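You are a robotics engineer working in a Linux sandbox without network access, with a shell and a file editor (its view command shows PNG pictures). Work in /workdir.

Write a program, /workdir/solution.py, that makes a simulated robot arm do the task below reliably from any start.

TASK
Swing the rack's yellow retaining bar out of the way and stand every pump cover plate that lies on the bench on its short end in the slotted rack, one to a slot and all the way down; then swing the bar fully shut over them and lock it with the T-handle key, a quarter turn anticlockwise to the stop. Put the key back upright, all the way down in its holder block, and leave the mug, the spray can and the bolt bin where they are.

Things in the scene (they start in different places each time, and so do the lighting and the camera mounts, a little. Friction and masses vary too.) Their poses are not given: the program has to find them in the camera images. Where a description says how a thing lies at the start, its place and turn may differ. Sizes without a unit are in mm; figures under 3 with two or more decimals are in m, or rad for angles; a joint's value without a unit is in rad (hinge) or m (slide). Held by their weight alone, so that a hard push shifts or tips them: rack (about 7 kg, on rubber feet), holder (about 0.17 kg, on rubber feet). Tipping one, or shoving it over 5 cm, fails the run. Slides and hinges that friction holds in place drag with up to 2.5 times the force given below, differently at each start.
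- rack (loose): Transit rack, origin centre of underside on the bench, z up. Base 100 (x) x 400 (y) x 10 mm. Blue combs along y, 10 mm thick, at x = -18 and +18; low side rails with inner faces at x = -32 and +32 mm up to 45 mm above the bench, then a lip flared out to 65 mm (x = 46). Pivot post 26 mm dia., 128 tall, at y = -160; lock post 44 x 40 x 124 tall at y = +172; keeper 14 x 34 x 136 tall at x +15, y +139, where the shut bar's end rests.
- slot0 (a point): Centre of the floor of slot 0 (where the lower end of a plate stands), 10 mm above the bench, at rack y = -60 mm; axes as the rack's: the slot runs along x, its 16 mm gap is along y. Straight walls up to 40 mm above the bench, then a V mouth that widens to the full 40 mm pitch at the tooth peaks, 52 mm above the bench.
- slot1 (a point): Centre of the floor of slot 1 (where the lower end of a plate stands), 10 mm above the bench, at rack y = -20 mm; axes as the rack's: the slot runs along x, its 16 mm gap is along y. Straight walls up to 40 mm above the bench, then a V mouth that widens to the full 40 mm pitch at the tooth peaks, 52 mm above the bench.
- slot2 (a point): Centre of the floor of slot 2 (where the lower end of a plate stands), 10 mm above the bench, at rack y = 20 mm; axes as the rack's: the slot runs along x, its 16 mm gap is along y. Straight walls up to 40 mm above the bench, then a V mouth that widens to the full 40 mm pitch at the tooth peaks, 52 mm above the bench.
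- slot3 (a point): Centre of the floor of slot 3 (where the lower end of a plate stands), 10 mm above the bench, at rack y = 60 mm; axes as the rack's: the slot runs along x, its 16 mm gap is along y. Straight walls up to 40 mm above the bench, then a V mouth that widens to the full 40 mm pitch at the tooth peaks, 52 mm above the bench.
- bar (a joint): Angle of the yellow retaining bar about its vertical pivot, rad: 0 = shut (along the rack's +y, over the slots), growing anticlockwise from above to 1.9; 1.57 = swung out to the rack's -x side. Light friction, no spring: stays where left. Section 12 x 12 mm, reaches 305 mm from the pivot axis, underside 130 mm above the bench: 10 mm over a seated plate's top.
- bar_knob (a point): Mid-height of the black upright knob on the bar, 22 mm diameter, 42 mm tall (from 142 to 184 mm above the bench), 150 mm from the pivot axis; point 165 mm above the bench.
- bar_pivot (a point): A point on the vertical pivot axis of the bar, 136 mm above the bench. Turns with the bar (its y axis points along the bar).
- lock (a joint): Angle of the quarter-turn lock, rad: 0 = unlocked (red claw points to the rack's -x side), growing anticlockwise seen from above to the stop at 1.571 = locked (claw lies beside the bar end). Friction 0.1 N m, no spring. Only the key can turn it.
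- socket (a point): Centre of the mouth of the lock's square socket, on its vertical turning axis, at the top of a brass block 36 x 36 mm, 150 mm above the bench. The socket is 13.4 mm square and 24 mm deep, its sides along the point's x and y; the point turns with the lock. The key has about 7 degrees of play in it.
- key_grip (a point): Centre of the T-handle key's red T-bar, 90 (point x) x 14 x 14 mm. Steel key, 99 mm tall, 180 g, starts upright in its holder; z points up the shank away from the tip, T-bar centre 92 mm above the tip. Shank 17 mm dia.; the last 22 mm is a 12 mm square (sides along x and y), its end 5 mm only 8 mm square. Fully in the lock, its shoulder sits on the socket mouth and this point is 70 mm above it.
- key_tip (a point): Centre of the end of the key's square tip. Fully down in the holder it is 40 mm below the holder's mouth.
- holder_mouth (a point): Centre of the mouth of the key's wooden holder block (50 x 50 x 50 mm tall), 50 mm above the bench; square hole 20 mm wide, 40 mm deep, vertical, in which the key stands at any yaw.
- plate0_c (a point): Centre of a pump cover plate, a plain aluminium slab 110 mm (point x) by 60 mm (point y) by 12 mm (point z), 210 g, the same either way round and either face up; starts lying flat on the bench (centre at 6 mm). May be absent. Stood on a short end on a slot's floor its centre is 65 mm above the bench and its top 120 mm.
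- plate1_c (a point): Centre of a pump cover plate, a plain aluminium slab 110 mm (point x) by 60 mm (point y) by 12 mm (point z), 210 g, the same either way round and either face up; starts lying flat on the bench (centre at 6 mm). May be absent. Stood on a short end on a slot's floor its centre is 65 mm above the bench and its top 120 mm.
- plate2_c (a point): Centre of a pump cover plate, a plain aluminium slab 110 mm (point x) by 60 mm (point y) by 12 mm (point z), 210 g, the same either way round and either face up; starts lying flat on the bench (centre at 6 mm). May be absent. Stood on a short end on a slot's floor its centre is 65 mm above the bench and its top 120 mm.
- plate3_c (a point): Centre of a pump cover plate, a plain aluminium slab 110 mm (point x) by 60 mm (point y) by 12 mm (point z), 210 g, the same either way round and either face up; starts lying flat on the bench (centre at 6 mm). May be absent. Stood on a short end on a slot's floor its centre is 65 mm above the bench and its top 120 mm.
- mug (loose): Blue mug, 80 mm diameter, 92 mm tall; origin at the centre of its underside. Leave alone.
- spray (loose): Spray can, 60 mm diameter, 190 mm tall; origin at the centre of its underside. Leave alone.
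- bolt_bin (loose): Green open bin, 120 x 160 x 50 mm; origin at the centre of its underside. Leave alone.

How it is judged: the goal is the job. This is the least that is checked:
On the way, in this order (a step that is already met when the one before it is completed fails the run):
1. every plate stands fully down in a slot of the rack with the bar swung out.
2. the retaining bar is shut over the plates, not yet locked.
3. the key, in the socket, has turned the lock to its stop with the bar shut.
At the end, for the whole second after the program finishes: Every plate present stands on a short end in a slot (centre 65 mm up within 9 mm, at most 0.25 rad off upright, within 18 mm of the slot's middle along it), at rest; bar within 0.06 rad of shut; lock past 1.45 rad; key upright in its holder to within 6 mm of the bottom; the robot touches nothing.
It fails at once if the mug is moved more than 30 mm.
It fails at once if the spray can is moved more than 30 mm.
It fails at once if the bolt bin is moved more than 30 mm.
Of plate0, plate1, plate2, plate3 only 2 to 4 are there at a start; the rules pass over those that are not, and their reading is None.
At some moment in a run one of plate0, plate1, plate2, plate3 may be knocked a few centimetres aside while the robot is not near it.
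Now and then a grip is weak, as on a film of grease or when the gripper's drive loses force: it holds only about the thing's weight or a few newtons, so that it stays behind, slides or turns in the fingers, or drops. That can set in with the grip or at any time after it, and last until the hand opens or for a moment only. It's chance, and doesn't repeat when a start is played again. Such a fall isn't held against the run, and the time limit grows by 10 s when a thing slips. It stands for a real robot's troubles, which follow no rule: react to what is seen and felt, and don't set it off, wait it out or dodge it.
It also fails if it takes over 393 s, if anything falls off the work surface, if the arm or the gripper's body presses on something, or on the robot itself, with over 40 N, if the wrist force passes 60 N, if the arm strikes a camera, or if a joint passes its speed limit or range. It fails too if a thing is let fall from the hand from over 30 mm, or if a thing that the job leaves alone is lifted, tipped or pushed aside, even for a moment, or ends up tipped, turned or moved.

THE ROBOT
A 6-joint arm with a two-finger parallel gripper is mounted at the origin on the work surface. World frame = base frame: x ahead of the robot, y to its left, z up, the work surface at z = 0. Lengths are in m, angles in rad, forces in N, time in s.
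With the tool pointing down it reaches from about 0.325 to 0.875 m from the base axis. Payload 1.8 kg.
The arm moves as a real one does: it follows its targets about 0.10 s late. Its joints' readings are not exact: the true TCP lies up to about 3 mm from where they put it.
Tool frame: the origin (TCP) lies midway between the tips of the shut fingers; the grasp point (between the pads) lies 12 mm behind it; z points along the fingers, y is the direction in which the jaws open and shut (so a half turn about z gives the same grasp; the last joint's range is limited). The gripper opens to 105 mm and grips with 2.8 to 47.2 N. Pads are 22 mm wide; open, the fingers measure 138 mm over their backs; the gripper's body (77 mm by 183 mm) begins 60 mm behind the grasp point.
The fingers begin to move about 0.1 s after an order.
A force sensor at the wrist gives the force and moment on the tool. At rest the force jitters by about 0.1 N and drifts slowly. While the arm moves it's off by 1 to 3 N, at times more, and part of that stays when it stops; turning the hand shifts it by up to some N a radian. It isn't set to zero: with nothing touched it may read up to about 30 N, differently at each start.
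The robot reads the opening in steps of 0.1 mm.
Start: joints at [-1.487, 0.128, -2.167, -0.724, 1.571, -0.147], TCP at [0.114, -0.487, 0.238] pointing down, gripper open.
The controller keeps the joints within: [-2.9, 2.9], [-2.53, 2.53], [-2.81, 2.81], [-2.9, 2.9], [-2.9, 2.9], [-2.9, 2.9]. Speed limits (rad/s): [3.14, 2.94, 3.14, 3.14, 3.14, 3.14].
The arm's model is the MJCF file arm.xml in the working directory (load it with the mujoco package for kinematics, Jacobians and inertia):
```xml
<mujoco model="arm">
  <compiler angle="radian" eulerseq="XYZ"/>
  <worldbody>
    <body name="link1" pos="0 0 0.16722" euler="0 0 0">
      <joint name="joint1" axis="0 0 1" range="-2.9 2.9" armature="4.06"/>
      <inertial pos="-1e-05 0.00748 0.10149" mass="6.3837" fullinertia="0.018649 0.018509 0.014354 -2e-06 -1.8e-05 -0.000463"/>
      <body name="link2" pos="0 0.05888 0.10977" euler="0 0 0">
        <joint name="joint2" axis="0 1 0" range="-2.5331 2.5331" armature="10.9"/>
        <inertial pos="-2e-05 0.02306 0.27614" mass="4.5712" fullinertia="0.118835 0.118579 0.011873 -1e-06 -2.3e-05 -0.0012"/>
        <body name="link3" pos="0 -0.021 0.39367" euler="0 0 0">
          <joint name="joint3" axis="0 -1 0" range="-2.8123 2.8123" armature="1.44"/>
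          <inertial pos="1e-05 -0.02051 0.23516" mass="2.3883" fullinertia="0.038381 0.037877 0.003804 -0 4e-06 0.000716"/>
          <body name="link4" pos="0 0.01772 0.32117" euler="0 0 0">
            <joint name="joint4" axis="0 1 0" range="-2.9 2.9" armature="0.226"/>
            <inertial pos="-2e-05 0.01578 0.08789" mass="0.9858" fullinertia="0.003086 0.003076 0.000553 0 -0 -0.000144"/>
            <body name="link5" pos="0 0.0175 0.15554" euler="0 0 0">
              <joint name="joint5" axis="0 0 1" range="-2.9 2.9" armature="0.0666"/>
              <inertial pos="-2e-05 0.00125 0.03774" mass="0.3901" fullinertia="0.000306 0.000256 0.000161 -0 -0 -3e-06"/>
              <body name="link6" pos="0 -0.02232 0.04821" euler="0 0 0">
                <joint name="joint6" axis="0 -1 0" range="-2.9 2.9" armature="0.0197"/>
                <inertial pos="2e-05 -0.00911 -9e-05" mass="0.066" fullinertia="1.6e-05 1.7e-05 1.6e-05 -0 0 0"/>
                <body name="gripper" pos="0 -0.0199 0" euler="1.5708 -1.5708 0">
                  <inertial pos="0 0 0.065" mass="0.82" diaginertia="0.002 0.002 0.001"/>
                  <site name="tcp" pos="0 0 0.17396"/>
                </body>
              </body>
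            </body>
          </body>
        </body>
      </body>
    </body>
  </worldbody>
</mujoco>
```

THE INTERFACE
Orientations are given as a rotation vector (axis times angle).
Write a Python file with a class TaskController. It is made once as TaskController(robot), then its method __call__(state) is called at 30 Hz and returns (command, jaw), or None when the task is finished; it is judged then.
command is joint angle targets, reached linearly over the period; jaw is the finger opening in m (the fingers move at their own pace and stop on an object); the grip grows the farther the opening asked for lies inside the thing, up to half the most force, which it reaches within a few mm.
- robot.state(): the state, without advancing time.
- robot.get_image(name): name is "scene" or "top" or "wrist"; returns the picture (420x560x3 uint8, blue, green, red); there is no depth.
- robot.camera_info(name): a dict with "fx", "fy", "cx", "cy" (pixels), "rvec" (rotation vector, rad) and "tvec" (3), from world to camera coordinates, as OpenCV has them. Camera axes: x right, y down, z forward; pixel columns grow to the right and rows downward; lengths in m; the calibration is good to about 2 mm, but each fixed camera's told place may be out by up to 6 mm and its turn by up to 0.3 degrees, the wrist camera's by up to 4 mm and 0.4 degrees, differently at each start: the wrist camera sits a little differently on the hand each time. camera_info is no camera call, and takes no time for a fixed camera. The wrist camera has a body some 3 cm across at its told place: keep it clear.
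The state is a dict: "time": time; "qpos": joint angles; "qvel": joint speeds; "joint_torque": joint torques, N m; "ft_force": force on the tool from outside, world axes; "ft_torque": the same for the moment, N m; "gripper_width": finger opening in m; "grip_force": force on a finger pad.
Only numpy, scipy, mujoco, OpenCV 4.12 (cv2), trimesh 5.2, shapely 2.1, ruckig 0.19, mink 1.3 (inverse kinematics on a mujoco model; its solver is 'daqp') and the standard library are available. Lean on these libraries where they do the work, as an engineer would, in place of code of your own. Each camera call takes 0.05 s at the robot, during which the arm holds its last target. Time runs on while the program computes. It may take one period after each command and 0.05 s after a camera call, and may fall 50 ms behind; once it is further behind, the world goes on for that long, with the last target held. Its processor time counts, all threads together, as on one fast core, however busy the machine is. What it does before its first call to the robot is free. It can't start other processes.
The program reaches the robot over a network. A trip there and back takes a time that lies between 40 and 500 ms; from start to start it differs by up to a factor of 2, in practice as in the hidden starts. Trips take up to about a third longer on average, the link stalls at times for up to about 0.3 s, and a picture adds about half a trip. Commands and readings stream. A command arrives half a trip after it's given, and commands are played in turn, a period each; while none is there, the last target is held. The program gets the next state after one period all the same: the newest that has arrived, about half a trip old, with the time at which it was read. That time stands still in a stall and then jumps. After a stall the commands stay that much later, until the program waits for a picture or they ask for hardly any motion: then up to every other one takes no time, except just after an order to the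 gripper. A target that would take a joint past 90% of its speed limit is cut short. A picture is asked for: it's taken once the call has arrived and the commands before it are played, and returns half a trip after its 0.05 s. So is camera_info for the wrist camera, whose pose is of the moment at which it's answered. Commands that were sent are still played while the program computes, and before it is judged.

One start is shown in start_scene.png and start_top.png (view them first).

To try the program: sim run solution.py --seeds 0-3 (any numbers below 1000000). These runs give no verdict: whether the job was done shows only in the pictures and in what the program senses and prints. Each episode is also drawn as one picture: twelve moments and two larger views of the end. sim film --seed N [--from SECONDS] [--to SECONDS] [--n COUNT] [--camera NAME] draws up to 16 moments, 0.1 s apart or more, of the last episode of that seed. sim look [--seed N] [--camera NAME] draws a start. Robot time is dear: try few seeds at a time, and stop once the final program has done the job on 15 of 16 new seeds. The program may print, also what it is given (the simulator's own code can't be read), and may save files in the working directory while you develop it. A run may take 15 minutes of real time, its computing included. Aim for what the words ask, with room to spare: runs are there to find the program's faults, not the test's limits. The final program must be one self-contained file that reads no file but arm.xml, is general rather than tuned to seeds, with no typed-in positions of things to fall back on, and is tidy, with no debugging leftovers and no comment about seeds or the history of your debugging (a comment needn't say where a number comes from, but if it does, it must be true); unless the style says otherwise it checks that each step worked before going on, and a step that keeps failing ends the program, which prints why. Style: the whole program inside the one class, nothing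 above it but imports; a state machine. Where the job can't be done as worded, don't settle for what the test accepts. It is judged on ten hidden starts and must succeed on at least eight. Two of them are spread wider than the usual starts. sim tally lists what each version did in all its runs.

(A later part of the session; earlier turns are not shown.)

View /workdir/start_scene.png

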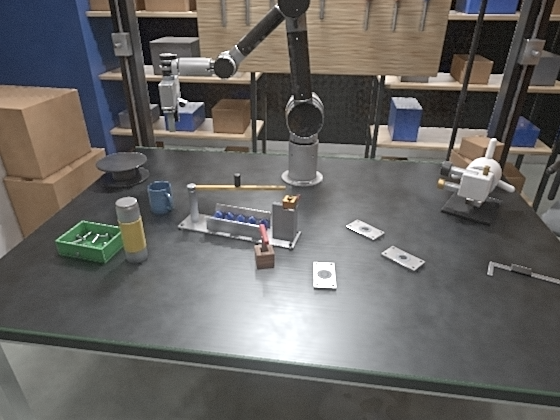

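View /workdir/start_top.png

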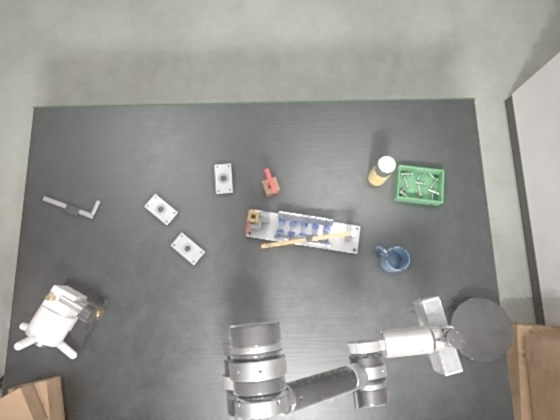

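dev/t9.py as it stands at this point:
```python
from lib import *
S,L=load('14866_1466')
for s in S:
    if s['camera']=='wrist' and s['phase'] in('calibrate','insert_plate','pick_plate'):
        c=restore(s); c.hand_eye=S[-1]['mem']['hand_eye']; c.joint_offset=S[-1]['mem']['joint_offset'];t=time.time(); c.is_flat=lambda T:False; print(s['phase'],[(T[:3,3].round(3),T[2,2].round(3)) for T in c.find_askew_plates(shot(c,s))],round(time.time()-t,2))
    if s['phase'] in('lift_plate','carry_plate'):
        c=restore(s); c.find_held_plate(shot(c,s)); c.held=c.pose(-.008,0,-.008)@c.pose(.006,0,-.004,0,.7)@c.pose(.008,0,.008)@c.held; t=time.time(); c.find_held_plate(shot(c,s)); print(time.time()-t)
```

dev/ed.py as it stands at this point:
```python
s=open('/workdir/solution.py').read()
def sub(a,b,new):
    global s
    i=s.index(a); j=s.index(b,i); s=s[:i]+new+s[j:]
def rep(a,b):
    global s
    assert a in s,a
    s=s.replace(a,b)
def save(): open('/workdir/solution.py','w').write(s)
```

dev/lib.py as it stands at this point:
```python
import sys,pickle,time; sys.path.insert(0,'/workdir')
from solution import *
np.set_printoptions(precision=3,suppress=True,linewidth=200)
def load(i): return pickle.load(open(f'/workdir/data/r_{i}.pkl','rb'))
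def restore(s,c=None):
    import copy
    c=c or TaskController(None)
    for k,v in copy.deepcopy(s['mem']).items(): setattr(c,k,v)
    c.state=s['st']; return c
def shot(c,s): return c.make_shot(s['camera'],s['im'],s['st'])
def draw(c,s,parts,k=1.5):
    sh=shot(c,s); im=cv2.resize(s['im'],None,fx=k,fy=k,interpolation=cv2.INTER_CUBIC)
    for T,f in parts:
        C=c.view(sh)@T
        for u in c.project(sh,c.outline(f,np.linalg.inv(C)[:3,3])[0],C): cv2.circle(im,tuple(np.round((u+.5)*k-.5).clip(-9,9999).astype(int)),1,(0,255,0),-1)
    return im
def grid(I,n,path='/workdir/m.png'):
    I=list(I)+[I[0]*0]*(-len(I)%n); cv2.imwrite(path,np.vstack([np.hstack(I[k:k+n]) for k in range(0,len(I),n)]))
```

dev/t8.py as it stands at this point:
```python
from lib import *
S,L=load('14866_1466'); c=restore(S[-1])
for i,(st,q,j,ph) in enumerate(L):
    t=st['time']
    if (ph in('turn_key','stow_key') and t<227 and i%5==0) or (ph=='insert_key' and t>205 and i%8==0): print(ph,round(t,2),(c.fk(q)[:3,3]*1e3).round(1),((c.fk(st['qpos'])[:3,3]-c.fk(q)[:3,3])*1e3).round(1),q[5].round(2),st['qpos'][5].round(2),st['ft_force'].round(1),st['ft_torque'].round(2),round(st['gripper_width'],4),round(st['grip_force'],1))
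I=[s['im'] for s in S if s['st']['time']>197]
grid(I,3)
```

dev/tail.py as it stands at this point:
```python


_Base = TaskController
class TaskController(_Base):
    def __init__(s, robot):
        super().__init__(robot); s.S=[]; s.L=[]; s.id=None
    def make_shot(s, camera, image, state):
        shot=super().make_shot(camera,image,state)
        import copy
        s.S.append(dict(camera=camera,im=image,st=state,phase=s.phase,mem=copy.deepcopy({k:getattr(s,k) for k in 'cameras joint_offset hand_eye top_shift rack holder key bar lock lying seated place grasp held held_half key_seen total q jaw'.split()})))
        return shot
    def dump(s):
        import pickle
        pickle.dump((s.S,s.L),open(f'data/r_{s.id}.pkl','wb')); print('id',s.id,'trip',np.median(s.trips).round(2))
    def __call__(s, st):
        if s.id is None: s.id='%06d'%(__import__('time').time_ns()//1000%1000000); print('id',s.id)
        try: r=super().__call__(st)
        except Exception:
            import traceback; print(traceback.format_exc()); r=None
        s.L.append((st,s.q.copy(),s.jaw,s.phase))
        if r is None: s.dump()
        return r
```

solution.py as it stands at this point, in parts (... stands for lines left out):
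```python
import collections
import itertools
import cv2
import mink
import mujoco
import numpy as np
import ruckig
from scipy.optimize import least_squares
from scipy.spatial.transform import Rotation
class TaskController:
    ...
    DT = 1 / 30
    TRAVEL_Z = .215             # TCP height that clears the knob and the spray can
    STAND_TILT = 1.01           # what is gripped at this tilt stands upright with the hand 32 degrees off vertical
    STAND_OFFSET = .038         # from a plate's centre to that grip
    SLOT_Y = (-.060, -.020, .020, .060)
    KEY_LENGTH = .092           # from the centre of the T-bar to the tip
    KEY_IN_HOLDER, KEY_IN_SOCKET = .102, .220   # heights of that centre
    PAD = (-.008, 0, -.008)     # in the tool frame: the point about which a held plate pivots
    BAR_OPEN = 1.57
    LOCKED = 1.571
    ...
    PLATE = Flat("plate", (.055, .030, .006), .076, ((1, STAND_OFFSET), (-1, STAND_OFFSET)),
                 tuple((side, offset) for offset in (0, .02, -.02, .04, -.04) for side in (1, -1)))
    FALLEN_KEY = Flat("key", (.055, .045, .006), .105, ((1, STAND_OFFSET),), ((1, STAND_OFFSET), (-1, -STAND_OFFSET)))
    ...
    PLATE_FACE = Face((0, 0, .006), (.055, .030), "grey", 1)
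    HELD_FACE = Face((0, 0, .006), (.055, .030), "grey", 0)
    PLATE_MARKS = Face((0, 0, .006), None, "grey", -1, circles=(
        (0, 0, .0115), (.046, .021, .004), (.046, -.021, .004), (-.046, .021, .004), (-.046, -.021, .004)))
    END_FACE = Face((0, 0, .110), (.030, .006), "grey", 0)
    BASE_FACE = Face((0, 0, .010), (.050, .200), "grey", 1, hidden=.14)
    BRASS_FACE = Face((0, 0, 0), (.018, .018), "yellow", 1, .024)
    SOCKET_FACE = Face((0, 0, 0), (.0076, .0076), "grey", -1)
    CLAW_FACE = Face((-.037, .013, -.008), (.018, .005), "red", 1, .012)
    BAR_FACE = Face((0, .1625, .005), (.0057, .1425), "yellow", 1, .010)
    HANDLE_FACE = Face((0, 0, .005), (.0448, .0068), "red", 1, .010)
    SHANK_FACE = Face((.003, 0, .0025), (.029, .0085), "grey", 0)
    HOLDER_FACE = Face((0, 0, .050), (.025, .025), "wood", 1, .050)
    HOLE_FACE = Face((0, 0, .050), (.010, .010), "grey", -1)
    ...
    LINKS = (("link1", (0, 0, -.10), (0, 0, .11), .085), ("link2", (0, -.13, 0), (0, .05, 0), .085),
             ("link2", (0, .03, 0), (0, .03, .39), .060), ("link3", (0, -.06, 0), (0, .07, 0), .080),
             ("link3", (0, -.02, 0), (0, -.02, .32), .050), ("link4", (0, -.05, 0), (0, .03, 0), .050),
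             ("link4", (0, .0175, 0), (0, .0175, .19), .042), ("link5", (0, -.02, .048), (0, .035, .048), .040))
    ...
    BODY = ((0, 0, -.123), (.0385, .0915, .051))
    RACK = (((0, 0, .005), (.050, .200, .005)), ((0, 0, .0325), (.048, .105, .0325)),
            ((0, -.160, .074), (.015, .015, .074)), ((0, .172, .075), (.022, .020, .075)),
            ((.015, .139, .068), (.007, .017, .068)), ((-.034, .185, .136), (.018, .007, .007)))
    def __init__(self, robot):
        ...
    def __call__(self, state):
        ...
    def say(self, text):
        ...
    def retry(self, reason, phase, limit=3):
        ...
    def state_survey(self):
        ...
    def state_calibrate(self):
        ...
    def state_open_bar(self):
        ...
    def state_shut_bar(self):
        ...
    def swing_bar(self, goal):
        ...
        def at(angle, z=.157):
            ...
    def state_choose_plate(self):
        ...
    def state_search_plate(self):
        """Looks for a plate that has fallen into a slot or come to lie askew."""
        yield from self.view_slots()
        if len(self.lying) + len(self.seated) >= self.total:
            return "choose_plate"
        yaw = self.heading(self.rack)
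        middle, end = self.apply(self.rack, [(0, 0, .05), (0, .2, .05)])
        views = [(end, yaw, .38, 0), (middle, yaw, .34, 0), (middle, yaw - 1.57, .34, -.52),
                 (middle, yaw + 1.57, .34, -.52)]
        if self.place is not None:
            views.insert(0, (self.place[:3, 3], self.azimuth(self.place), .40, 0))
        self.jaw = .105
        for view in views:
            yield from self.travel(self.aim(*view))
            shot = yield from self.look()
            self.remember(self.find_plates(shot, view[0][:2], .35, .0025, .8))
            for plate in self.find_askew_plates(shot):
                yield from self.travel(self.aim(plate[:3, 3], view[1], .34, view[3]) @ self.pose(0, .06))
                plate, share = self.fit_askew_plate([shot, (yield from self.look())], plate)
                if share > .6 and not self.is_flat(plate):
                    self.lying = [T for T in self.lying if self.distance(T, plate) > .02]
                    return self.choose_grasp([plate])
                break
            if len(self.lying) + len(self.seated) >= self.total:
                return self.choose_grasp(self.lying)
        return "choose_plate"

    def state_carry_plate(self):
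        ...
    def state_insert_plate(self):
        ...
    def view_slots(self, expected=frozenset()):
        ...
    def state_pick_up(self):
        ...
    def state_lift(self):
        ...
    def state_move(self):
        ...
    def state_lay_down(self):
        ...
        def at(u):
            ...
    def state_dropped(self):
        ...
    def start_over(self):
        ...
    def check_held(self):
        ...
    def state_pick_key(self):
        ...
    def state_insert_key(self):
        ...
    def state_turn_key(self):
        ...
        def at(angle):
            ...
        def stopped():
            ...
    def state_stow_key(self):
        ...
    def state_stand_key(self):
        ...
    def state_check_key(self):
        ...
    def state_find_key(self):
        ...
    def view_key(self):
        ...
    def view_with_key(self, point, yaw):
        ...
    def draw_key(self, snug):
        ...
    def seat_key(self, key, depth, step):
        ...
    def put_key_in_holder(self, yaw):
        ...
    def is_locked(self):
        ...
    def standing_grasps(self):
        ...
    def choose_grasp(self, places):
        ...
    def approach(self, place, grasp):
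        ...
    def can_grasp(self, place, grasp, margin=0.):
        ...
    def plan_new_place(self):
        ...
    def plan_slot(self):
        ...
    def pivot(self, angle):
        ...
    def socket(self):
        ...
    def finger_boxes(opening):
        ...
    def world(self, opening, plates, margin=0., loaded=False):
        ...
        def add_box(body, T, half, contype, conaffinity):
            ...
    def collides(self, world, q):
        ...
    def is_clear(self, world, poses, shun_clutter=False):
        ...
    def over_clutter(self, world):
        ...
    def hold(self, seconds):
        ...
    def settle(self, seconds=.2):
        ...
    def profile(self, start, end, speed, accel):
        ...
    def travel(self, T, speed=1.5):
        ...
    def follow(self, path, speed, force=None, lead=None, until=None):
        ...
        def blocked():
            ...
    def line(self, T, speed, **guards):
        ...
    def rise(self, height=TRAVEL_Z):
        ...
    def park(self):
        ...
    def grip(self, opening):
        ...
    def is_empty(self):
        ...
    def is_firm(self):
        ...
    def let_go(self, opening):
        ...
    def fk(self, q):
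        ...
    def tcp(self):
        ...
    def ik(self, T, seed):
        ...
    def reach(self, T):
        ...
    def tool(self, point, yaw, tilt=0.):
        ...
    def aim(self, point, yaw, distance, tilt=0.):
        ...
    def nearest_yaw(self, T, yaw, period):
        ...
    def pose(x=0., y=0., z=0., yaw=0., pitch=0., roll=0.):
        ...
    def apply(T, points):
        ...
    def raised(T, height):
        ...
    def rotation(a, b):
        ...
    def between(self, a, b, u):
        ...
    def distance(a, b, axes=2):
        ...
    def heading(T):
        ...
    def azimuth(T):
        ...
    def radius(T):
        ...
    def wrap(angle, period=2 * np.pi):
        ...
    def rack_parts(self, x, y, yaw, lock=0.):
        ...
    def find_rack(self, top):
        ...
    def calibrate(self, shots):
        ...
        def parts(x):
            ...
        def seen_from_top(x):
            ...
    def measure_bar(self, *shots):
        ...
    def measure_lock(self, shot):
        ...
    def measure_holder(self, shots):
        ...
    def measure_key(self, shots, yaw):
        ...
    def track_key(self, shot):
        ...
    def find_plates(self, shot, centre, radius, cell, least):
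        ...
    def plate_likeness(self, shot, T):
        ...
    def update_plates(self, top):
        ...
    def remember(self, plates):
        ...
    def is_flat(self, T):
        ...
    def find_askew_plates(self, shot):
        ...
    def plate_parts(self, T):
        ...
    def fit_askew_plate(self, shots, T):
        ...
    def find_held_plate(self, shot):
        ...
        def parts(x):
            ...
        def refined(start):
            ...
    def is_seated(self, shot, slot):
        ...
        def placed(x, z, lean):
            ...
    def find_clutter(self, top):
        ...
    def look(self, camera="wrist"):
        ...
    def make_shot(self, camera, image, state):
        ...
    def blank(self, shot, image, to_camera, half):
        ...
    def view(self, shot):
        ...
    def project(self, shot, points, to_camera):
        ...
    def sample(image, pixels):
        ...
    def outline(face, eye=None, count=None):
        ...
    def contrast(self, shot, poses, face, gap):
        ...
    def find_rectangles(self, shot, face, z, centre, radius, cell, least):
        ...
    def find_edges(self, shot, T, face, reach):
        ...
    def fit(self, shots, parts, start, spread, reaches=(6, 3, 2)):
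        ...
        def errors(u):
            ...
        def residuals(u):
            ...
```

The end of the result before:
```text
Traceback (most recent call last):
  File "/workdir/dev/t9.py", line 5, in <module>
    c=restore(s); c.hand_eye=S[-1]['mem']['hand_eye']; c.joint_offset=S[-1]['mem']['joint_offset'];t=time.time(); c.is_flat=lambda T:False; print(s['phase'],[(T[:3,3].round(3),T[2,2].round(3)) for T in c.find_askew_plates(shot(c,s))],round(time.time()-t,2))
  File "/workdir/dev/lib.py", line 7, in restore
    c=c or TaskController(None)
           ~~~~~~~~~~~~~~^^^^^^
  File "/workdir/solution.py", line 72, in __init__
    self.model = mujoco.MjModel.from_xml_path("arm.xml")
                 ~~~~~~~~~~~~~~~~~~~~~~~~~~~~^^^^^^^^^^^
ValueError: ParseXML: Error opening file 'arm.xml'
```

```bash
cd /workdir; python dev/t9.py
```

```text
calibrate [] 0.04
calibrate [(array([0.453, 0.162, 0.013]), np.float64(1.0))] 0.4
calibrate [] 0.06
calibrate [] 0.03
calibrate [(array([0.47 , 0.397, 0.008]), np.float64(1.0)), (array([0.6  , 0.34 , 0.008]), np.float64(0.999)), (array([0.377, 0.283, 0.007]), np.float64(1.0))] 0.27
calibrate [] 0.07
calibrate [] 0.03
pick_plate [(array([0.453, 0.167, 0.007]), np.float64(1.0))] 0.12
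[ 38.6 s] held [  0.7   1.6 -27.3] 0.89
[ 38.6 s] held [  -4.6   -2.9 -748.3] 0.87
0.4963812828063965
[ 44.4 s] held [ 0.6 -0.5 19. ] 0.88
[ 44.4 s] held [  -7.6    0.6 -668.8] 0.83
0.37933897972106934
insert_plate [] 0.02
pick_plate [(array([0.377, 0.283, 0.005]), np.float64(1.0))] 0.09
[ 62.4 s] held [ 0.3 -0.3 -0. ] 0.79
[ 62.4 s] held [  -6.8   -1.9 -708.6] 0.79
0.4070920944213867
pick_plate [(array([0.386, 0.286, 0.009]), np.float64(1.0))] 0.15
[ 78.2 s] held [  0.2   1.1 -23.7] 0.95
[ 78.2 s] held [  -6.8   -0.  -725.2] 0.95
0.4503142833709717
[ 84.5 s] held [ 0.5  0.3 19. ] 0.9
[ 84.5 s] held [  -6.4   -1.  -685.2] 0.9
0.43248534202575684
insert_plate [] 0.26
pick_plate [(array([0.58 , 0.406, 0.009]), np.float64(0.999)), (array([0.469, 0.399, 0.006]), np.float64(1.0))] 0.2
[103.0 s] held [-0.2 -0.7 -2. ] 0.83
[103.0 s] held [  -7.2   -2.1 -699.4] 0.82
0.5592570304870605
pick_plate [(array([0.415, 0.345, 0.011]), np.float64(1.0))] 0.34
[118.0 s] held [  1.4  -0.4 -31.2] 0.81
[118.0 s] held [  -4.1   -4.3 -749.3] 0.8
0.6338610649108887
[124.1 s] held [ 1.3 -1.5  7.7] 0.78
[124.1 s] held [  -3.8   -6.1 -715.8] 0.71
0.6815915107727051
insert_plate [] 0.37
pick_plate [(array([0.579, 0.406, 0.008]), np.float64(0.999))] 0.17
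[142.2 s] held [ -2.2   0.4 -12. ] 0.88
[142.2 s] held [  -9.5   -0.5 -730.3] 0.82
0.5185842514038086
pick_plate [(array([0.494, 0.34 , 0.011]), np.float64(1.0))] 0.13
[156.4 s] held [  1.3   0.8 -33.3] 0.97
[156.4 s] held [  -5.8   -0.3 -734.1] 0.97
0.4237546920776367
[162.0 s] held [ 0.7 -0.2 19.1] 0.93
[162.0 s] held [  -4.9   -3.8 -699.6] 0.87
0.4715702533721924
insert_plate [] 0.29
```

```bash
cd /workdir; python - <<'E'
import sys; sys.path.insert(0,'dev')
from ed import *
rep('''                    return self.choose_grasp([plate])
                break
''','''                    return self.choose_grasp([plate])
''')
save()
t=open('dev/tail.py').read()
t=t.replace("        s.L.append(","""        if r is not None: r=(r[0],s.fault(st,r[1]))
        s.L.append(""")
t+='''    FAULTS=[]
    def fault(s,st,jaw):
        # (phase, nth entry, delay, width, duration)
        if not hasattr(s,'cnt'): s.cnt={}; s.cur=None; s.act=None; s.n=0
        s.n+=1
        if s.steps is not s.cur: s.cur=s.steps; s.cnt[s.phase]=s.cnt.get(s.phase,0)+1; s.t0=s.n
        for f in s.FAULTS:
            if f[0]==s.phase and f[1]==s.cnt[s.phase] and s.n-s.t0==int(f[2]*30): s.act=(f[3],s.n+f[4]*30); s.say(f'INJECT {f} at {s.fk(s.q)[:3,3].round(2)}')
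        if s.act and (s.n>s.act[1] or s.held is None): s.act=None
        return s.act[0] if s.act else jaw
'''
open('dev/tail.py','w').write(t)
E
cat > dev/run.sh <<'E'
#!/bin/bash
cd /workdir; f=dev/logged_$1.py; cat solution.py dev/tail.py | sed "s/FAULTS=\[\]/FAULTS=[$2]/" > $f; sim run $f --seeds $1 > data/o_$1.txt 2>&1; rm $f
E
cat > dev/show.sh <<'E'
#!/bin/bash
for s in "$@"; do grep -v -E "slot [0-3] |\] (lift|carry_plate|insert_plate|choose_plate|move|pick_up|lay_down)$|drawn|printed|^1 run" /workdir/data/o_$s.txt; done
E
chmod +x dev/*.sh
dev/run.sh 1 "('lift',1,0,.05992,9),('carry_plate',2,1.5,.05992,.6),('turn_key',1,1.0,.02,9)" &
dev/run.sh 5 "('carry_plate',1,2.9,.066,.5),('insert_key',1,1.6,.02,.5)" &
wait; dev/show.sh 1 5
```

```text
seed 1: stopped at 393.01 s: out of time (393.01 s, 4.72 s of it while the program computed)
  peaks (forces smoothed over 0.04 s; joint_speed as a share of its limit): {'wrist_N': 19.19, 'joint_speed': 0.48}
    id 684609
    [  1.1 s] bar 0.237 0.64 [0.8]
    [  1.1 s] plates [([0.515, 0.308], 0.06), ([0.478, 0.458], 2.59), ([0.344, 0.286], 2.95)]
    [  1.1 s] calibrate
    [ 17.3 s] calib [ 1.4 -2.  -0.9  1.9  0.9  0.9  0.2  0.5 -0.3 -1.8 -2.7  0.3] [0.66 0.76 0.76 0.95 1.   1.  ] lock 0.044 rack [ 0.6169 -0.1477  0.1843]
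    [ 17.3 s] holder [0.12 0.24] [0.7  0.37]
    [ 17.3 s] bar 0.241 4.34 [0.61]
    [ 17.3 s] open_bar
    [ 21.1 s] bar 0.241 0.59 [0.54]
    [ 29.8 s] bar 1.567 0.69 [0.74]
    [ 30.3 s] plates [([0.52, 0.299], 0.07), ([0.482, 0.449], 2.59), ([0.348, 0.276], 2.95)]
    [ 38.3 s] INJECT ('lift', 1, 0, 0.05992, 9) at [0.51 0.43 0.01]
    [ 39.7 s] held [  -2.2    2.9 -260.1] 0.92
    [ 39.7 s] the grip on the plate is weak
    [ 47.4 s] plates [([0.52, 0.299], 0.07), ([0.348, 0.276], 2.95), ([0.483, 0.449], 2.59)]
    [ 55.5 s] no firm grip on the plate
    [ 56.0 s] plates [([0.52, 0.299], 0.07), ([0.348, 0.276], 2.95)]
    [ 58.9 s] plates [([0.484, 0.447], 2.59), ([0.483, 0.354], 0.07), ([0.348, 0.276], 2.95)]
    [ 69.6 s] held [-1.1  0.5 -6.9] 0.82
    [ 71.5 s] held [-0.  -0.   1.7] 0.81
    [ 71.5 s] the plate has to be laid down and gripped anew
    [ 76.6 s] plates [([0.484, 0.447], 2.59), ([0.483, 0.354], 0.07), ([0.328, 0.262], 2.24)]
    [ 85.8 s] held [ -0.2   2.3 -14.4] 0.95
    [ 92.0 s] held [ 0.8 -1.1 14.5] 0.96
    [104.1 s] plates [([0.484, 0.447], 2.6), ([0.483, 0.354], 0.07)]
    [113.2 s] held [-2.   0.9  6.8] 0.78
    [115.5 s] held [-0.1  0.1 -5.9] 0.79
    [115.5 s] the plate has to be laid down and gripped anew
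    [120.6 s] plates [([0.482, 0.355], 0.07), ([0.351, 0.327], 1.92)]
    [130.5 s] held [ -0.2   1.6 -17.6] 0.99
    [132.0 s] INJECT ('carry_plate', 2, 1.5, 0.05992, 0.6) at [0.36 0.3  0.22]
    [137.3 s] dropped
    [137.8 s] the plate left the fingers
    [138.2 s] plates [([0.483, 0.354], 0.07)]
    [140.9 s] plates [([0.483, 0.354], 0.07), ([0.393, 0.227], 1.76)]
    [151.7 s] held [ -0.   -0.4 -26.4] 0.92
    [157.6 s] held [ 0.3 -0.3 22.4] 0.95
    [170.0 s] plates [([0.483, 0.354], 0.07)]
    [180.0 s] held [ 0.8  0.5 -6.2] 0.79
    [182.1 s] held [ -0.3   0.8 -14.5] 0.89
    [182.1 s] the plate has to be laid down and gripped anew
    [187.2 s] plates [([0.484, 0.355], -0.94)]
    [198.4 s] held [ -0.6   1.3 -12.6] 0.93
    [204.5 s] held [ 0.8 -1.  14.3] 0.93
    [216.7 s] plates []
    [219.5 s] plates []
    [219.5 s] shut_bar
    [221.7 s] bar 1.570 0.60 [0.74]
    [233.7 s] bar 0.003 0.91 [0.82]
    [233.7 s] pick_key
    [238.3 s] key [ 0.7148  0.016   0.1023 -0.0777  0.0055] [0.84] off [-0.58 -0.16]
    [243.1 s] held key [-0.0009  0.0002 -0.0024] [1.]
    [246.1 s] insert_key
    [249.5 s] held key [-0.0005  0.0008 -0.0042] [1.]
    [249.5 s] lock 0.055 0.06 1.75 [-0.26 -0.06] [0.56 1.   1.  ]
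    [255.8 s] key depth short -0.0000 [ 1.  -5.3 -3.4] [ 0.0001 -0.0005 -0.    ]
    [255.8 s] turn_key
    [256.8 s] INJECT ('turn_key', 1, 1.0, 0.02, 9) at [0.59 0.02 0.21]
    [261.9 s] turned 0.350 torque -0.30
    [270.3 s] dropped
    [270.8 s] the key left the fingers
    [270.8 s] find_key
    [276.9 s] key [ 0.5858  0.0217  0.2205  0.158  -0.0006] [0.78] off [-129.66    5.58]
    [276.9 s] pick_key
    [280.2 s] key [0.5852 0.0216 0.2186 0.1569 0.0048] [0.8] off [-130.27    5.45]
    [285.0 s] held key [-0.0008 -0.0004 -0.0003] [1.]
    [290.1 s] insert_key
    [292.9 s] held key [-0.0004  0.0009 -0.0039] [1.]
    [292.9 s] lock 1.427 1.42 1.75 [-0.34 -0.34] [0.69 1.   0.96]
    [299.1 s] key depth short 0.0000 [ 0.9 -3.8 -2.6] [ 0.0001 -0.      0.    ]
    [299.1 s] turn_key
    [302.8 s] turned 0.258 torque -0.22
seed 5: ran (323.45 s, 4.03 s of it while the program computed)
  peaks (forces smoothed over 0.04 s; joint_speed as a share of its limit): {'wrist_N': 21.49, 'joint_speed': 0.48}
    id 751339
    [  1.2 s] bar 0.322 0.69 [0.73]
    [  1.2 s] plates [([0.647, 0.157], 0.77), ([0.61, 0.345], 0.6)]
    [  1.2 s] calibrate
    [ 17.7 s] calib [-2.8  2.4  0.2 -2.9  0.6 -0.5 -0.1 -2.6 -0.4 -1.  -2.7 -0.6] [0.79 0.85 0.95 0.96 0.95] lock 0.044 rack [ 0.4681 -0.1747 -0.0813]
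    [ 17.7 s] holder [ 0.06 -0.55] [0.67 0.48]
    [ 17.7 s] bar 0.323 4.12 [0.59]
    [ 17.7 s] open_bar
    [ 21.3 s] bar 0.324 0.68 [0.52]
    [ 29.9 s] bar 1.567 0.70 [0.64]
    [ 30.4 s] plates [([0.648, 0.159], 0.79), ([0.609, 0.347], 0.6)]
    [ 39.2 s] held [-0.1  0.  -1.8] 0.7
    [ 41.3 s] held [ 0.2 -0.4 -7.4] 0.79
    [ 41.3 s] the plate has to be laid down and gripped anew
    [ 46.2 s] plates [([0.583, 0.144], 1.81), ([0.608, 0.348], 0.61)]
    [ 57.3 s] held [  1.2   1.  -15. ] 0.96
    [ 60.2 s] INJECT ('carry_plate', 1, 2.9, 0.066, 0.5) at [0.53 0.02 0.26]
    [ 63.0 s] dropped
    [ 63.5 s] the plate left the fingers
    [ 64.0 s] plates [([0.625, 0.312], 0.61)]
    [ 66.0 s] plates [([0.642, -0.206], 0.18), ([0.625, 0.312], 0.6)]
    [ 75.2 s] no firm grip on the plate
    [ 75.8 s] plates [([0.625, 0.312], 0.6)]
    [ 77.7 s] plates [([0.641, -0.203], 0.19), ([0.625, 0.312], 0.6)]
    [ 86.4 s] held [-2.3  0.6 -8.2] 0.97
    [ 90.9 s] held [-0.1  0.3 -3.7] 0.97
    [ 90.9 s] the plate has to be laid down and gripped anew
    [ 96.0 s] plates [([0.597, 0.057], 1.27), ([0.625, 0.312], 0.6)]
    [106.8 s] held [  0.9   0.3 -15.5] 0.91
    [112.2 s] held [ 0.2 -0.1  6. ] 0.78
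    [124.0 s] plates [([0.625, 0.312], 0.6)]
    [133.0 s] held [ -0.3   0.4 -15. ] 0.71
    [135.3 s] held [  0.2  -0.2 -17.2] 0.7
    [135.3 s] the plate has to be laid down and gripped anew
    [140.1 s] plates [([0.537, 0.268], 2.03)]
    [148.8 s] held [ 0.3  2.9 -0.7] 0.93
    [155.1 s] held [ 0.9 -0.9 -0.1] 0.97
    [166.9 s] plates []
    [169.5 s] plates []
    [169.5 s] shut_bar
    [171.6 s] bar 1.557 0.80 [0.59]
    [183.4 s] bar 0.001 0.95 [0.76]
    [183.4 s] pick_key
    [187.1 s] key [ 0.7109 -0.0511  0.1017 -0.516   0.0033] [0.94] off [-0.39 -0.71]
    [192.3 s] no firm grip on the key
    [192.3 s] pick_key
    [195.4 s] key [ 0.7105 -0.051   0.1029 -0.5184 -0.007 ] [0.79] off [-0.84 -0.62]
    [200.8 s] no firm grip on the key
    [200.8 s] pick_key
    [203.7 s] key [ 0.7105 -0.0516  0.101  -0.5169  0.0036] [0.85] off [-0.8  -1.27]
    [208.2 s] held key [-0.0007 -0.0012  0.0085] [1.]
    [211.1 s] insert_key
    [212.7 s] INJECT ('insert_key', 1, 1.6, 0.02, 0.5) at [ 0.59 -0.04  0.29]
    [214.2 s] dropped
    [214.7 s] the key left the fingers
    [214.7 s] find_key
    [221.0 s] key [ 0.6782 -0.0531  0.0116  1.1721  0.0075] [0.79] off [-33.14  -2.73]
    [221.0 s] shank [1.25 0.73]
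    [223.3 s] holder [ 5.43 -1.73] [0.71 0.62]
    [235.5 s] the key has to be laid down and gripped anew
    [240.1 s] find_key
    [246.6 s] key [0.5883 0.1239 0.0046 0.1484 0.0242] [0.97] off [-128.45  176.02]
    [246.6 s] shank [0.37 1.25]
    [248.2 s] holder [ 1.97 -1.78] [1.   0.75]
    [256.9 s] stand_key
    [268.9 s] key depth short 0.0028 [-5.3 -8.  13.3] [0.0015 0.0001 0.0028]
    [270.5 s] check_key
    [270.5 s] pick_key
    [274.3 s] key [ 0.7194 -0.0541  0.0991  0.1738  0.0083] [0.87] off [ 0.65 -0.23]
    [279.1 s] held key [-0.0004 -0.0015  0.0077] [1.]
    [282.0 s] insert_key
    [285.1 s] held key [-0.0008 -0.0009  0.0035] [1.]
    [285.1 s] lock 0.047 0.06 1.83 [-0.23  0.28] [0.86 1.   0.88]
    [291.2 s] key depth short -0.0002 [ 0.7 -7.4 -3.4] [-0.0001 -0.     -0.0002]
    [291.2 s] turn_key
    [297.4 s] turned 0.350 torque -0.46
    [304.3 s] held key [-0.0002  0.     -0.0012] [1.]
    [304.3 s] lock 1.576 1.58 1.81 [-0.04 -0.27] [1.   1.   0.96]
    [304.3 s] stow_key
    [308.0 s] held key [-0.0004 -0.0003  0.0005] [1.]
    [308.0 s] holder [0.32 2.06] [0.92 1.  ]
    [316.7 s] key depth short 0.0001 [ 0.6 -7.  -1.4] [ 0.0001 -0.      0.0001]
    [318.3 s] check_key
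    [321.6 s] key [ 0.7189 -0.0522  0.1037 -1.4518  0.0117] [0.74] off [-0.09 -0.41]
    [321.6 s] done
    id 751339 trip 0.28
```

```bash
cd /workdir; cat > dev/t8.py <<'E'
from lib import *
S,L=load('751339'); c=restore(S[-1])
for i,(st,q,j,ph) in enumerate(L):
    t=st['time']
    if (71<t<75 or 189.3<t<191.5 or 198<t<200 or 294.5<t<303) and i%5==0: print(ph,round(t,2),(c.fk(q)[:3,3]*1e3).round(1),((c.fk(st['qpos'])[:3,3]-c.fk(q)[:3,3])*1e3).round(1),((st['qpos']-q)*1e3).round(1),st['ft_force'].round(1),st['ft_torque'].round(2),round(j,3),round(st['gripper_width'],4),round(st['grip_force'],1))
E
python dev/t8.py
```

```text
pick_up 71.08 [ 642.5 -203.9    9.6] [-0.   0.   4.2] [ 0.  -9.5 -1.8  7.8 -0.  -0.2] [ 0.6 -7.4 -1.6] [-0.5  -0.11  0.21] 0.076 0.076 0.0
pick_up 71.22 [ 642.5 -203.9    7.9] [0.  0.  4.4] [  0.  -10.1  -1.8   8.2  -0.   -0.2] [ 0.8 -7.3 -1.6] [-0.48 -0.11  0.19] 0.076 0.076 0.0
pick_up 71.42 [ 642.5 -203.9    6.2] [0.  0.  4.2] [ 0.  -9.4 -1.7  7.7 -0.  -0.2] [ 1.1 -7.5 -1.3] [-0.47 -0.12  0.17] 0.076 0.076 0.0
pick_up 71.58 [ 642.5 -203.9    4.5] [0.  0.  4.1] [ 0.  -9.4 -1.8  7.6 -0.  -0.2] [ 1.2 -7.4 -1.2] [-0.48 -0.12  0.19] 0.076 0.076 0.0
pick_up 71.74 [ 642.5 -203.9    2.8] [0.  0.  4.2] [ 0.  -9.6 -1.9  7.7 -0.  -0.2] [ 1.3 -7.5 -1.2] [-0.47 -0.11  0.17] 0.076 0.076 0.0
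pick_up 71.9 [ 642.5 -203.9    2. ] [0.  0.  3.4] [ 0.  -7.9 -1.6  6.3 -0.  -0.2] [ 1.5 -7.3 -1.2] [-0.48 -0.12  0.19] 0.076 0.076 0.0
pick_up 72.08 [ 642.5 -203.9    2. ] [0.  0.  1.6] [ 0.  -3.6 -0.7  2.9 -0.  -0.2] [ 1.  -7.4 -1.1] [-0.47 -0.11  0.17] 0.076 0.076 0.0
pick_up 72.51 [ 642.5 -203.9    2. ] [-0.1  0.  -0.2] [ 0.   0.4  0.  -0.1 -0.  -0.2] [ 1.1 -7.5 -1.1] [-0.48 -0.11  0.2 ] 0.055 0.076 0.0
pick_up 72.66 [ 642.5 -203.9    2. ] [-0.1  0.  -0.2] [ 0.   0.4  0.  -0.1 -0.  -0.2] [ 1.1 -7.4 -1.1] [-0.47 -0.1   0.18] 0.055 0.076 0.0
pick_up 72.84 [ 642.5 -203.9    2. ] [-0.  -0.  -0.2] [-0.   0.4  0.1 -0.1 -0.  -0.1] [ 1.4 -7.9 -0.6] [-0.49 -0.15  0.18] 0.055 0.0627 0.0
pick_up 73.01 [ 642.5 -203.9    2. ] [-0.   0.2 -0.2] [ 0.   0.4  0.  -0.1  0.7 -0.1] [ 1.  -7.3 -1. ] [-0.52 -0.09  0.18] 0.055 0.0598 23.6
pick_up 73.47 [ 642.5 -203.9    2. ] [ 0.   0.2 -0.2] [ 0.   0.4  0.  -0.1  0.7 -0.2] [ 1.  -7.4 -1.2] [-0.47 -0.1   0.2 ] 0.076 0.0599 5.7
pick_up 73.63 [ 642.5 -203.9    2. ] [ 0.   0.2 -0.2] [ 0.   0.4  0.  -0.1  0.7 -0.2] [ 1.1 -7.5 -1.1] [-0.45 -0.11  0.19] 0.076 0.0599 5.7
pick_up 73.81 [ 642.5 -203.9    2. ] [-0.   0.2 -0.2] [ 0.   0.4  0.  -0.1  0.7 -0.2] [ 1.1 -7.5 -1.3] [-0.47 -0.11  0.19] 0.076 0.0718 0.0
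pick_up 73.97 [ 642.5 -203.9    5.1] [ 0.   0.2 -3.3] [ 0.   7.4  1.5 -5.7  0.7 -0.2] [ 1.1 -7.4 -1.3] [-0.48 -0.1   0.18] 0.076 0.0759 0.0
pick_up 74.12 [ 642.5 -203.9   23.7] [ -0.    0.2 -21.9] [  0.   49.6   8.4 -40.9   0.7  -0.2] [ 1.1 -7.3 -1.2] [-0.48 -0.11  0.19] 0.076 0.076 0.0
pick_up 74.31 [ 642.5 -203.9   59.4] [ -0.    0.2 -57.6] [   0.   128.1   13.9 -113.9    0.7   -0.2] [ 1.1 -7.5 -1.1] [-0.48 -0.12  0.19] 0.076 0.076 0.0
pick_up 74.47 [ 642.5 -203.9  100.3] [  1.   -0.3 -89.7] [   0.   194.5    7.5 -187.3    0.7   -0.2] [ 0.6 -7.6 -2.9] [-0.47 -0.08  0.19] 0.076 0.076 0.0
pick_up 74.6 [ 642.5 -203.9  141.3] [   3.5   -1.3 -106.6] [   0.   224.   -14.2 -244.6    0.7   -0.2] [ 1.1 -7.8 -1.4] [-0.47 -0.1   0.19] 0.076 0.076 0.0
pick_up 74.8 [ 642.5 -203.9  180.6] [  3.8  -1.5 -96.9] [   0.   188.3  -48.1 -246.1    0.7   -0.2] [ 1.3 -7.4 -1.6] [-0.47 -0.11  0.18] 0.076 0.076 0.0
pick_up 74.97 [ 642.5 -203.9  206.7] [  1.6  -0.5 -98.6] [   0.   175.8  -75.8 -258.6    0.7   -0.2] [ 1.3 -7.2 -2.3] [-0.48 -0.15  0.18] 0.076 0.076 0.0
pick_key 189.35 [710.9 -51.1  97.2] [ 2.1 -0.4 13.5] [ -0.  -20.9   8.5  24.4  -0.2  -0. ] [ 1.2 -7.2 -1.3] [-0.46 -0.08 -0.03] 0.04 0.04 0.0
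pick_key 189.52 [710.9 -51.1  97. ] [ 0.7 -0.2  7. ] [ -0.  -11.6   3.7  13.6  -0.2  -0. ] [ 0.9 -7.  -1.1] [-0.46 -0.08 -0.01] 0.04 0.04 0.0
pick_key 189.94 [710.9 -51.1  97. ] [-0.  -0.  -0.5] [-0.   0.9  0.2 -0.1 -0.2 -0. ] [ 1.2 -6.9 -1. ] [-0.47 -0.1  -0.03] 0.008 0.04 0.0
pick_key 190.08 [710.9 -51.1  97. ] [-0.  -0.  -0.5] [-0.   0.9  0.2 -0.1 -0.2 -0. ] [ 1.1 -6.9 -1.1] [-0.47 -0.08 -0.01] 0.008 0.04 0.0
pick_key 190.28 [710.9 -51.1  97. ] [-0.  -0.  -0.5] [-0.   0.9  0.2 -0.1 -0.2 -0. ] [ 1.1 -7.  -1.2] [-0.48 -0.09 -0.02] 0.008 0.04 0.0
pick_key 190.43 [710.9 -51.1  97. ] [-0.  -0.  -0.5] [-0.   0.9  0.2 -0.1 -0.2  0. ] [ 1.2 -7.1 -1.2] [-0.48 -0.09 -0.02] 0.008 0.0178 0.0
pick_key 190.88 [710.9 -51.1  97. ] [-0.  -0.1 -0.5] [-0.   0.9  0.2 -0.1 -0.3 -0. ] [ 1.2 -7.  -1.1] [-0.48 -0.07 -0.02] 0.04 0.014 9.0
pick_key 191.03 [710.9 -51.1  97. ] [-0.  -0.1 -0.5] [-0.   0.9  0.2 -0.1 -0.2 -0. ] [ 1.2 -7.1 -1.1] [-0.47 -0.08 -0.02] 0.04 0.014 9.0
pick_key 191.19 [710.9 -51.1  97. ] [-0.  -0.1 -0.5] [-0.   0.9  0.2 -0.1 -0.3 -0. ] [ 1.2 -7.  -1.2] [-0.48 -0.08 -0.02] 0.04 0.014 9.0
pick_key 191.38 [710.9 -51.1  97.2] [-0.  -0.  -0.7] [-0.   1.3  0.2 -0.6 -0.2  0. ] [ 1.3 -7.  -1.2] [-0.48 -0.09 -0.02] 0.04 0.0371 0.0
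pick_key 198.33 [710.5 -51.   97. ] [-0.2 -0.  -0.7] [-0.   0.9  0.   0.1 -0.3  0. ] [ 0.8 -6.9 -1.1] [-0.46 -0.07 -0.02] 0.008 0.04 0.0
pick_key 198.49 [710.5 -51.   97. ] [-0.1 -0.  -0.6] [-0.   0.9 -0.  -0.1 -0.3 -0. ] [ 1.  -6.8 -1.2] [-0.47 -0.07 -0.02] 0.008 0.04 0.0
pick_key 198.64 [710.5 -51.   97. ] [-0.1 -0.  -0.6] [-0.   0.9 -0.  -0.1 -0.3 -0. ] [ 0.9 -6.8 -1.2] [-0.46 -0.06 -0.03] 0.008 0.04 0.0
pick_key 198.83 [710.5 -51.   97. ] [-0.1 -0.  -0.6] [-0.   0.9 -0.  -0.1 -0.3 -0. ] [ 0.7 -6.8 -0.5] [-0.46 -0.06 -0.01] 0.008 0.0148 0.4
pick_key 199.26 [710.5 -51.   97. ] [-0.1 -0.  -0.6] [-0.   0.9  0.  -0.2 -0.2  0. ] [ 1.1 -6.8 -0.3] [-0.43 -0.11 -0.01] 0.04 0.014 6.5
pick_key 199.43 [710.5 -51.   97. ] [-0.1 -0.  -0.6] [-0.   0.9  0.  -0.2 -0.2  0. ] [ 1.1 -6.7 -0.3] [-0.43 -0.09 -0.02] 0.04 0.014 6.5
pick_key 199.58 [710.5 -51.   97. ] [-0.1 -0.1 -0.6] [-0.   0.9  0.  -0.2 -0.3  0. ] [ 1.1 -7.2 -0.3] [-0.51 -0.07 -0.02] 0.04 0.0147 0.4
pick_key 199.69 [710.5 -51.   97.2] [-0.2 -0.  -0.8] [-0.   1.3 -0.1 -0.5 -0.3  0. ] [ 1.  -6.9 -1.2] [-0.48 -0.09 -0.01] 0.04 0.0301 0.0
pick_key 199.88 [710.4 -51.  105. ] [-0.1 -0.  -8.6] [ -0.   15.7  -2.5 -17.4  -0.3   0. ] [ 1.2 -7.  -1.1] [-0.48 -0.07 -0.02] 0.04 0.0398 0.0
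turn_key 294.54 [481.8  -3.1 214.4] [-0.2 -0.1 -0.2] [-0.1  0.  -0.4 -0.2 -0.4  5.5] [  1.2 -12.1  -5.1] [-1.55 -0.09  0.12] 0.008 0.0139 25.7
turn_key 294.74 [481.8  -3.1 214.4] [-0.2 -0.1 -0.2] [-0.1  0.  -0.4 -0.2 -0.4 26.3] [  1.3 -12.1  -5.2] [-1.54 -0.08  0.13] 0.008 0.0139 25.7
turn_key 294.87 [481.8  -3.1 214.4] [-0.2 -0.1 -0.2] [-0.1  0.  -0.4 -0.1 -0.4 47.7] [  1.3 -12.2  -5.2] [-1.53 -0.08  0.13] 0.008 0.0139 25.7
turn_key 295.07 [481.8  -3.1 214.4] [-0.2 -0.1 -0.2] [-0.1  0.  -0.4 -0.1 -0.4 50.9] [  1.3 -12.2  -4.9] [-1.54 -0.09  0.11] 0.008 0.0139 25.7
turn_key 295.23 [481.8  -3.1 214.4] [-0.2 -0.1 -0.2] [-0.1  0.  -0.4 -0.1 -0.4 52.8] [  1.2 -12.1  -5.6] [-1.53 -0.11  0.1 ] 0.008 0.0139 25.7
turn_key 295.41 [481.8  -3.1 214.4] [-0.2 -0.1 -0.2] [-0.1  0.  -0.4 -0.  -0.4 51.6] [  1.6 -11.9  -5.2] [-1.52 -0.14  0.11] 0.008 0.0139 25.7
turn_key 295.55 [481.8  -3.1 214.4] [-0.2 -0.1 -0.2] [-0.  -0.  -0.4 -0.  -0.4 54.9] [  1.5 -12.1  -5.3] [-1.52 -0.14  0.11] 0.008 0.0139 25.7
turn_key 295.74 [481.9  -3.1 214.4] [-0.2 -0.1 -0.2] [-0.   0.  -0.4  0.  -0.5 51.6] [  1.4 -11.8  -5.7] [-1.53 -0.16  0.1 ] 0.008 0.0139 25.7
turn_key 295.9 [481.9  -3.1 214.4] [-0.2 -0.1 -0.2] [-0.  -0.  -0.4  0.1 -0.5 55.5] [  1.6 -12.   -5.3] [-1.53 -0.16  0.09] 0.008 0.0139 25.7
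turn_key 296.05 [481.9  -3.1 214.4] [-0.2 -0.1 -0.2] [-0.  -0.  -0.3  0.1 -0.5 58.2] [  1.5 -12.2  -5.4] [-1.54 -0.16  0.07] 0.008 0.0139 25.7
turn_key 296.23 [481.9  -3.1 214.4] [-0.2 -0.1 -0.2] [-0.  -0.  -0.3  0.1 -0.5 56.2] [  1.7 -12.2  -5.2] [-1.54 -0.19  0.03] 0.008 0.0139 25.7
turn_key 296.39 [481.9  -3.1 214.4] [-0.2 -0.1 -0.1] [-0.  -0.  -0.3  0.1 -0.4 57.4] [  1.5 -11.7  -4.9] [-1.43 -0.16 -0.03] 0.008 0.0139 25.6
turn_key 296.56 [481.9  -3.1 214.4] [-0.2 -0.1 -0.1] [-0.  -0.  -0.3  0.2 -0.4 57.4] [  0.9 -11.1  -4.3] [-1.32 -0.06 -0.11] 0.008 0.0139 25.7
turn_key 296.72 [481.9  -3.1 214.4] [-0.2 -0.1 -0.1] [-0.  -0.1 -0.3  0.2 -0.4 58.5] [  0.9 -10.9  -4.1] [-1.25 -0.   -0.18] 0.008 0.0139 25.7
turn_key 296.9 [481.9  -3.1 214.4] [-0.2 -0.1 -0.1] [-0.  -0.1 -0.3  0.2 -0.4 42.6] [  1.1 -10.7  -4. ] [-1.24  0.04 -0.21] 0.008 0.0139 25.7
turn_key 297.07 [481.9  -3.1 214.4] [-0.2 -0.1 -0.1] [-0.  -0.  -0.3  0.2 -0.4 19.4] [  0.7 -10.8  -3.7] [-1.2   0.06 -0.27] 0.008 0.0139 25.8
turn_key 297.52 [481.9  -3.1 214.4] [-0.2  0.  -0.1] [ -0.   -0.1  -0.3   0.2  -0.  -19. ] [  0.6 -11.1  -3.8] [-1.3   0.1  -0.32] 0.008 0.0139 25.8
turn_key 297.66 [481.9  -3.1 214.4] [-0.2  0.  -0.1] [ -0.   -0.   -0.3   0.1   0.  -81.5] [  0.6 -11.1  -3.7] [-1.31  0.1  -0.3 ] 0.008 0.0139 25.8
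turn_key 297.83 [481.9  -3.1 214.4] [-0.2  0.  -0.1] [  -0.1   -0.    -0.3    0.     0.1 -134.2] [  0.9 -11.2  -4.1] [-1.33  0.08 -0.25] 0.008 0.0139 25.6
turn_key 298.02 [481.9  -3.1 214.4] [-0.1 -0.  -0.1] [ -0.    0.   -0.4  -0.1  -0.  -90.4] [  1.9 -11.6  -4.2] [-1.51 -0.14  0.05] 0.008 0.0139 25.3
turn_key 298.19 [481.9  -3.1 215.4] [-0.1  0.  -1.1] [ -0.    2.4  -1.9  -4.1   0.  -33.7] [  1.1 -11.9  -3.9] [-1.48 -0.1   0.13] 0.008 0.0139 25.3
turn_key 298.36 [481.9  -3.1 216.4] [-0.1  0.  -2.2] [-0.   4.9 -3.6 -8.3  0.  -3.9] [  1.4 -11.8  -3.4] [-1.47 -0.09  0.17] 0.008 0.0139 25.3
turn_key 298.51 [481.9  -3.1 217.5] [-0.1  0.  -3.2] [ -0.    7.4  -5.2 -12.5   0.   -0.8] [  1.3 -11.7  -3.4] [-1.49 -0.09  0.18] 0.008 0.0139 25.3
turn_key 298.69 [481.9  -3.1 218.1] [-0.1  0.  -3.9] [ -0.    8.9  -6.2 -15.    0.   -0.3] [  1.2 -11.8  -3.5] [-1.48 -0.09  0.18] 0.008 0.0139 25.3
turn_key 298.84 [481.9  -3.1 218.1] [-0.4  0.1 -3.8] [-0.   8.2 -4.4 -9.6  0.2 -0.1] [  3.1 -11.4  -6.1] [-1.34 -0.63  0.17] 0.008 0.0139 24.9
turn_key 299.02 [481.9  -3.1 219.2] [-0.5  0.1 -2.7] [-0.   5.2 -3.5 -6.1  0.2 -0. ] [  3.2 -10.7  -8.1] [-1.21 -0.6   0.17] 0.008 0.0139 24.6
turn_key 299.18 [481.9  -3.1 220.2] [-0.4  0.1 -2.7] [-0.   5.5 -4.4 -8.6  0.2 -0. ] [  2.5 -10.7  -7.7] [-1.19 -0.36  0.17] 0.008 0.0139 24.5
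turn_key 299.35 [481.9  -3.1 221.3] [-0.3  0.1 -3. ] [-0.   6.2 -4.5 -9.4  0.2 -0. ] [  1.8 -10.5  -7.6] [-1.14 -0.23  0.17] 0.008 0.0139 24.5
turn_key 299.51 [481.9  -3.1 222.3] [-0.2  0.1 -2.8] [ -0.    6.   -4.7 -10.1   0.2  -0. ] [  0.9 -10.   -7.3] [-1.09 -0.03  0.17] 0.008 0.0139 24.5
turn_key 299.69 [481.9  -3.1 223.4] [-0.1  0.1 -2.7] [-0.   5.9 -4.4 -9.9  0.2 -0.1] [ 0.6 -9.9 -6.8] [-1.07  0.1   0.17] 0.008 0.0139 24.5
turn_key 299.85 [481.9  -3.1 224.4] [-0.1  0.1 -2.7] [ -0.    6.   -4.4 -10.2   0.2  -0.1] [ 0.1 -9.9 -6.4] [-1.04  0.17  0.2 ] 0.008 0.0139 24.5
turn_key 300.01 [481.9  -3.1 225.5] [-0.   0.1 -2.7] [ -0.    6.   -4.4 -10.4   0.2  -0.1] [ -0.1 -10.   -6.2] [-1.03  0.23  0.21] 0.008 0.0139 24.5
turn_key 300.01 [481.9  -3.1 226.5] [-0.   0.1 -3.7] [ -0.    8.4  -6.2 -14.6   0.2  -0.1] [ -0.1 -10.   -6.2] [-1.03  0.23  0.21] 0.008 0.0139 24.5
turn_key 300.32 [481.9  -3.1 227.6] [ 0.1  0.  -2.8] [ -0.    6.6  -4.9 -11.9   0.3  -0.1] [-0.5 -9.7 -5.4] [-0.96  0.37  0.22] 0.008 0.0139 24.5
turn_key 300.52 [481.9  -3.1 228.6] [-0.   0.1 -3.8] [ -0.    8.5  -6.1 -14.3   0.3  -0.1] [ 0.  -9.8 -5.6] [-0.97  0.24  0.22] 0.008 0.0139 24.5
turn_key 300.68 [481.9  -3.1 229.7] [ 0.1  0.  -3.5] [ -0.    8.1  -5.9 -14.2   0.3  -0.1] [-0.5 -9.7 -5. ] [-0.93  0.35  0.23] 0.008 0.0139 24.5
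turn_key 300.84 [481.9  -3.1 230.7] [ 0.1  0.  -3.5] [ -0.    7.9  -6.  -14.4   0.3  -0.1] [-0.2 -9.3 -4.8] [-0.9   0.35  0.24] 0.008 0.0139 24.5
turn_key 301.02 [481.9  -3.1 231.8] [ 0.1  0.1 -3.5] [  0.    7.9  -6.  -14.3   0.3  -0.1] [-0.2 -9.4 -4.3] [-0.85  0.36  0.26] 0.008 0.0139 24.5
turn_key 301.19 [481.9  -3.1 232.8] [ 0.2  0.1 -3.4] [  0.    7.8  -5.9 -14.2   0.4  -0.1] [-0.2 -8.8 -3.9] [-0.78  0.3   0.26] 0.008 0.0139 24.5
turn_key 301.35 [481.9  -3.1 233.9] [ 0.6  0.1 -2.9] [  0.    7.8  -5.4 -15.3   0.7  -0.1] [ 1.5 -7.1 -3.3] [-0.36 -0.14  0.27] 0.008 0.0139 24.6
turn_key 301.52 [481.9  -3.1 234.9] [ 0.3  0.1 -3.2] [  0.    7.7  -5.7 -14.3   0.6  -0.1] [ 1.7 -7.5 -3.3] [-0.39 -0.13  0.27] 0.008 0.0139 24.6
turn_key 301.69 [481.9  -3.1 236. ] [ 0.1  0.1 -3.4] [  0.    7.7  -6.  -14.1   0.6  -0.1] [ 1.4 -7.5 -3.4] [-0.39 -0.13  0.27] 0.008 0.0139 24.6
turn_key 301.85 [481.9  -3.1 236.6] [ 0.1  0.1 -3.1] [  0.    6.8  -5.4 -12.3   0.6  -0.1] [ 1.5 -7.4 -3.3] [-0.4  -0.14  0.27] 0.008 0.0139 24.6
turn_key 301.98 [481.8  -3.1 242.7] [ 0.1  0.1 -8.4] [  0.   17.8 -14.7 -32.6   0.6   0.5] [ 1.5 -7.8 -3.4] [-0.39 -0.14  0.27] 0.008 0.0139 24.6
turn_key 302.18 [481.8  -3.1 252.3] [  0.    0.2 -16.8] [  0.   34.6 -30.2 -64.8   0.6   0.5] [ 1.4 -7.5 -3.4] [-0.4  -0.14  0.27] 0.008 0.0139 24.6
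turn_key 302.35 [481.8  -3.1 260.9] [  0.    0.2 -24.4] [  0.   49.  -44.9 -94.    0.6   0.5] [ 1.7 -7.7 -3.4] [-0.4  -0.15  0.28] 0.008 0.0139 24.6
turn_key 302.5 [481.9  -3.1 262.4] [ -0.4   0.2 -23.5] [  0.   46.  -42.1 -85.3   0.6   0.5] [ 1.1 -7.5 -3.9] [-0.39 -0.14  0.27] 0.008 0.0139 24.6
turn_key 302.69 [481.9  -3.1 262.4] [  0.1   0.1 -11.6] [  0.   22.3 -22.3 -45.4   0.6   0.5] [ 1.6 -7.5 -3.1] [-0.4  -0.14  0.29] 0.008 0.0139 24.6
```

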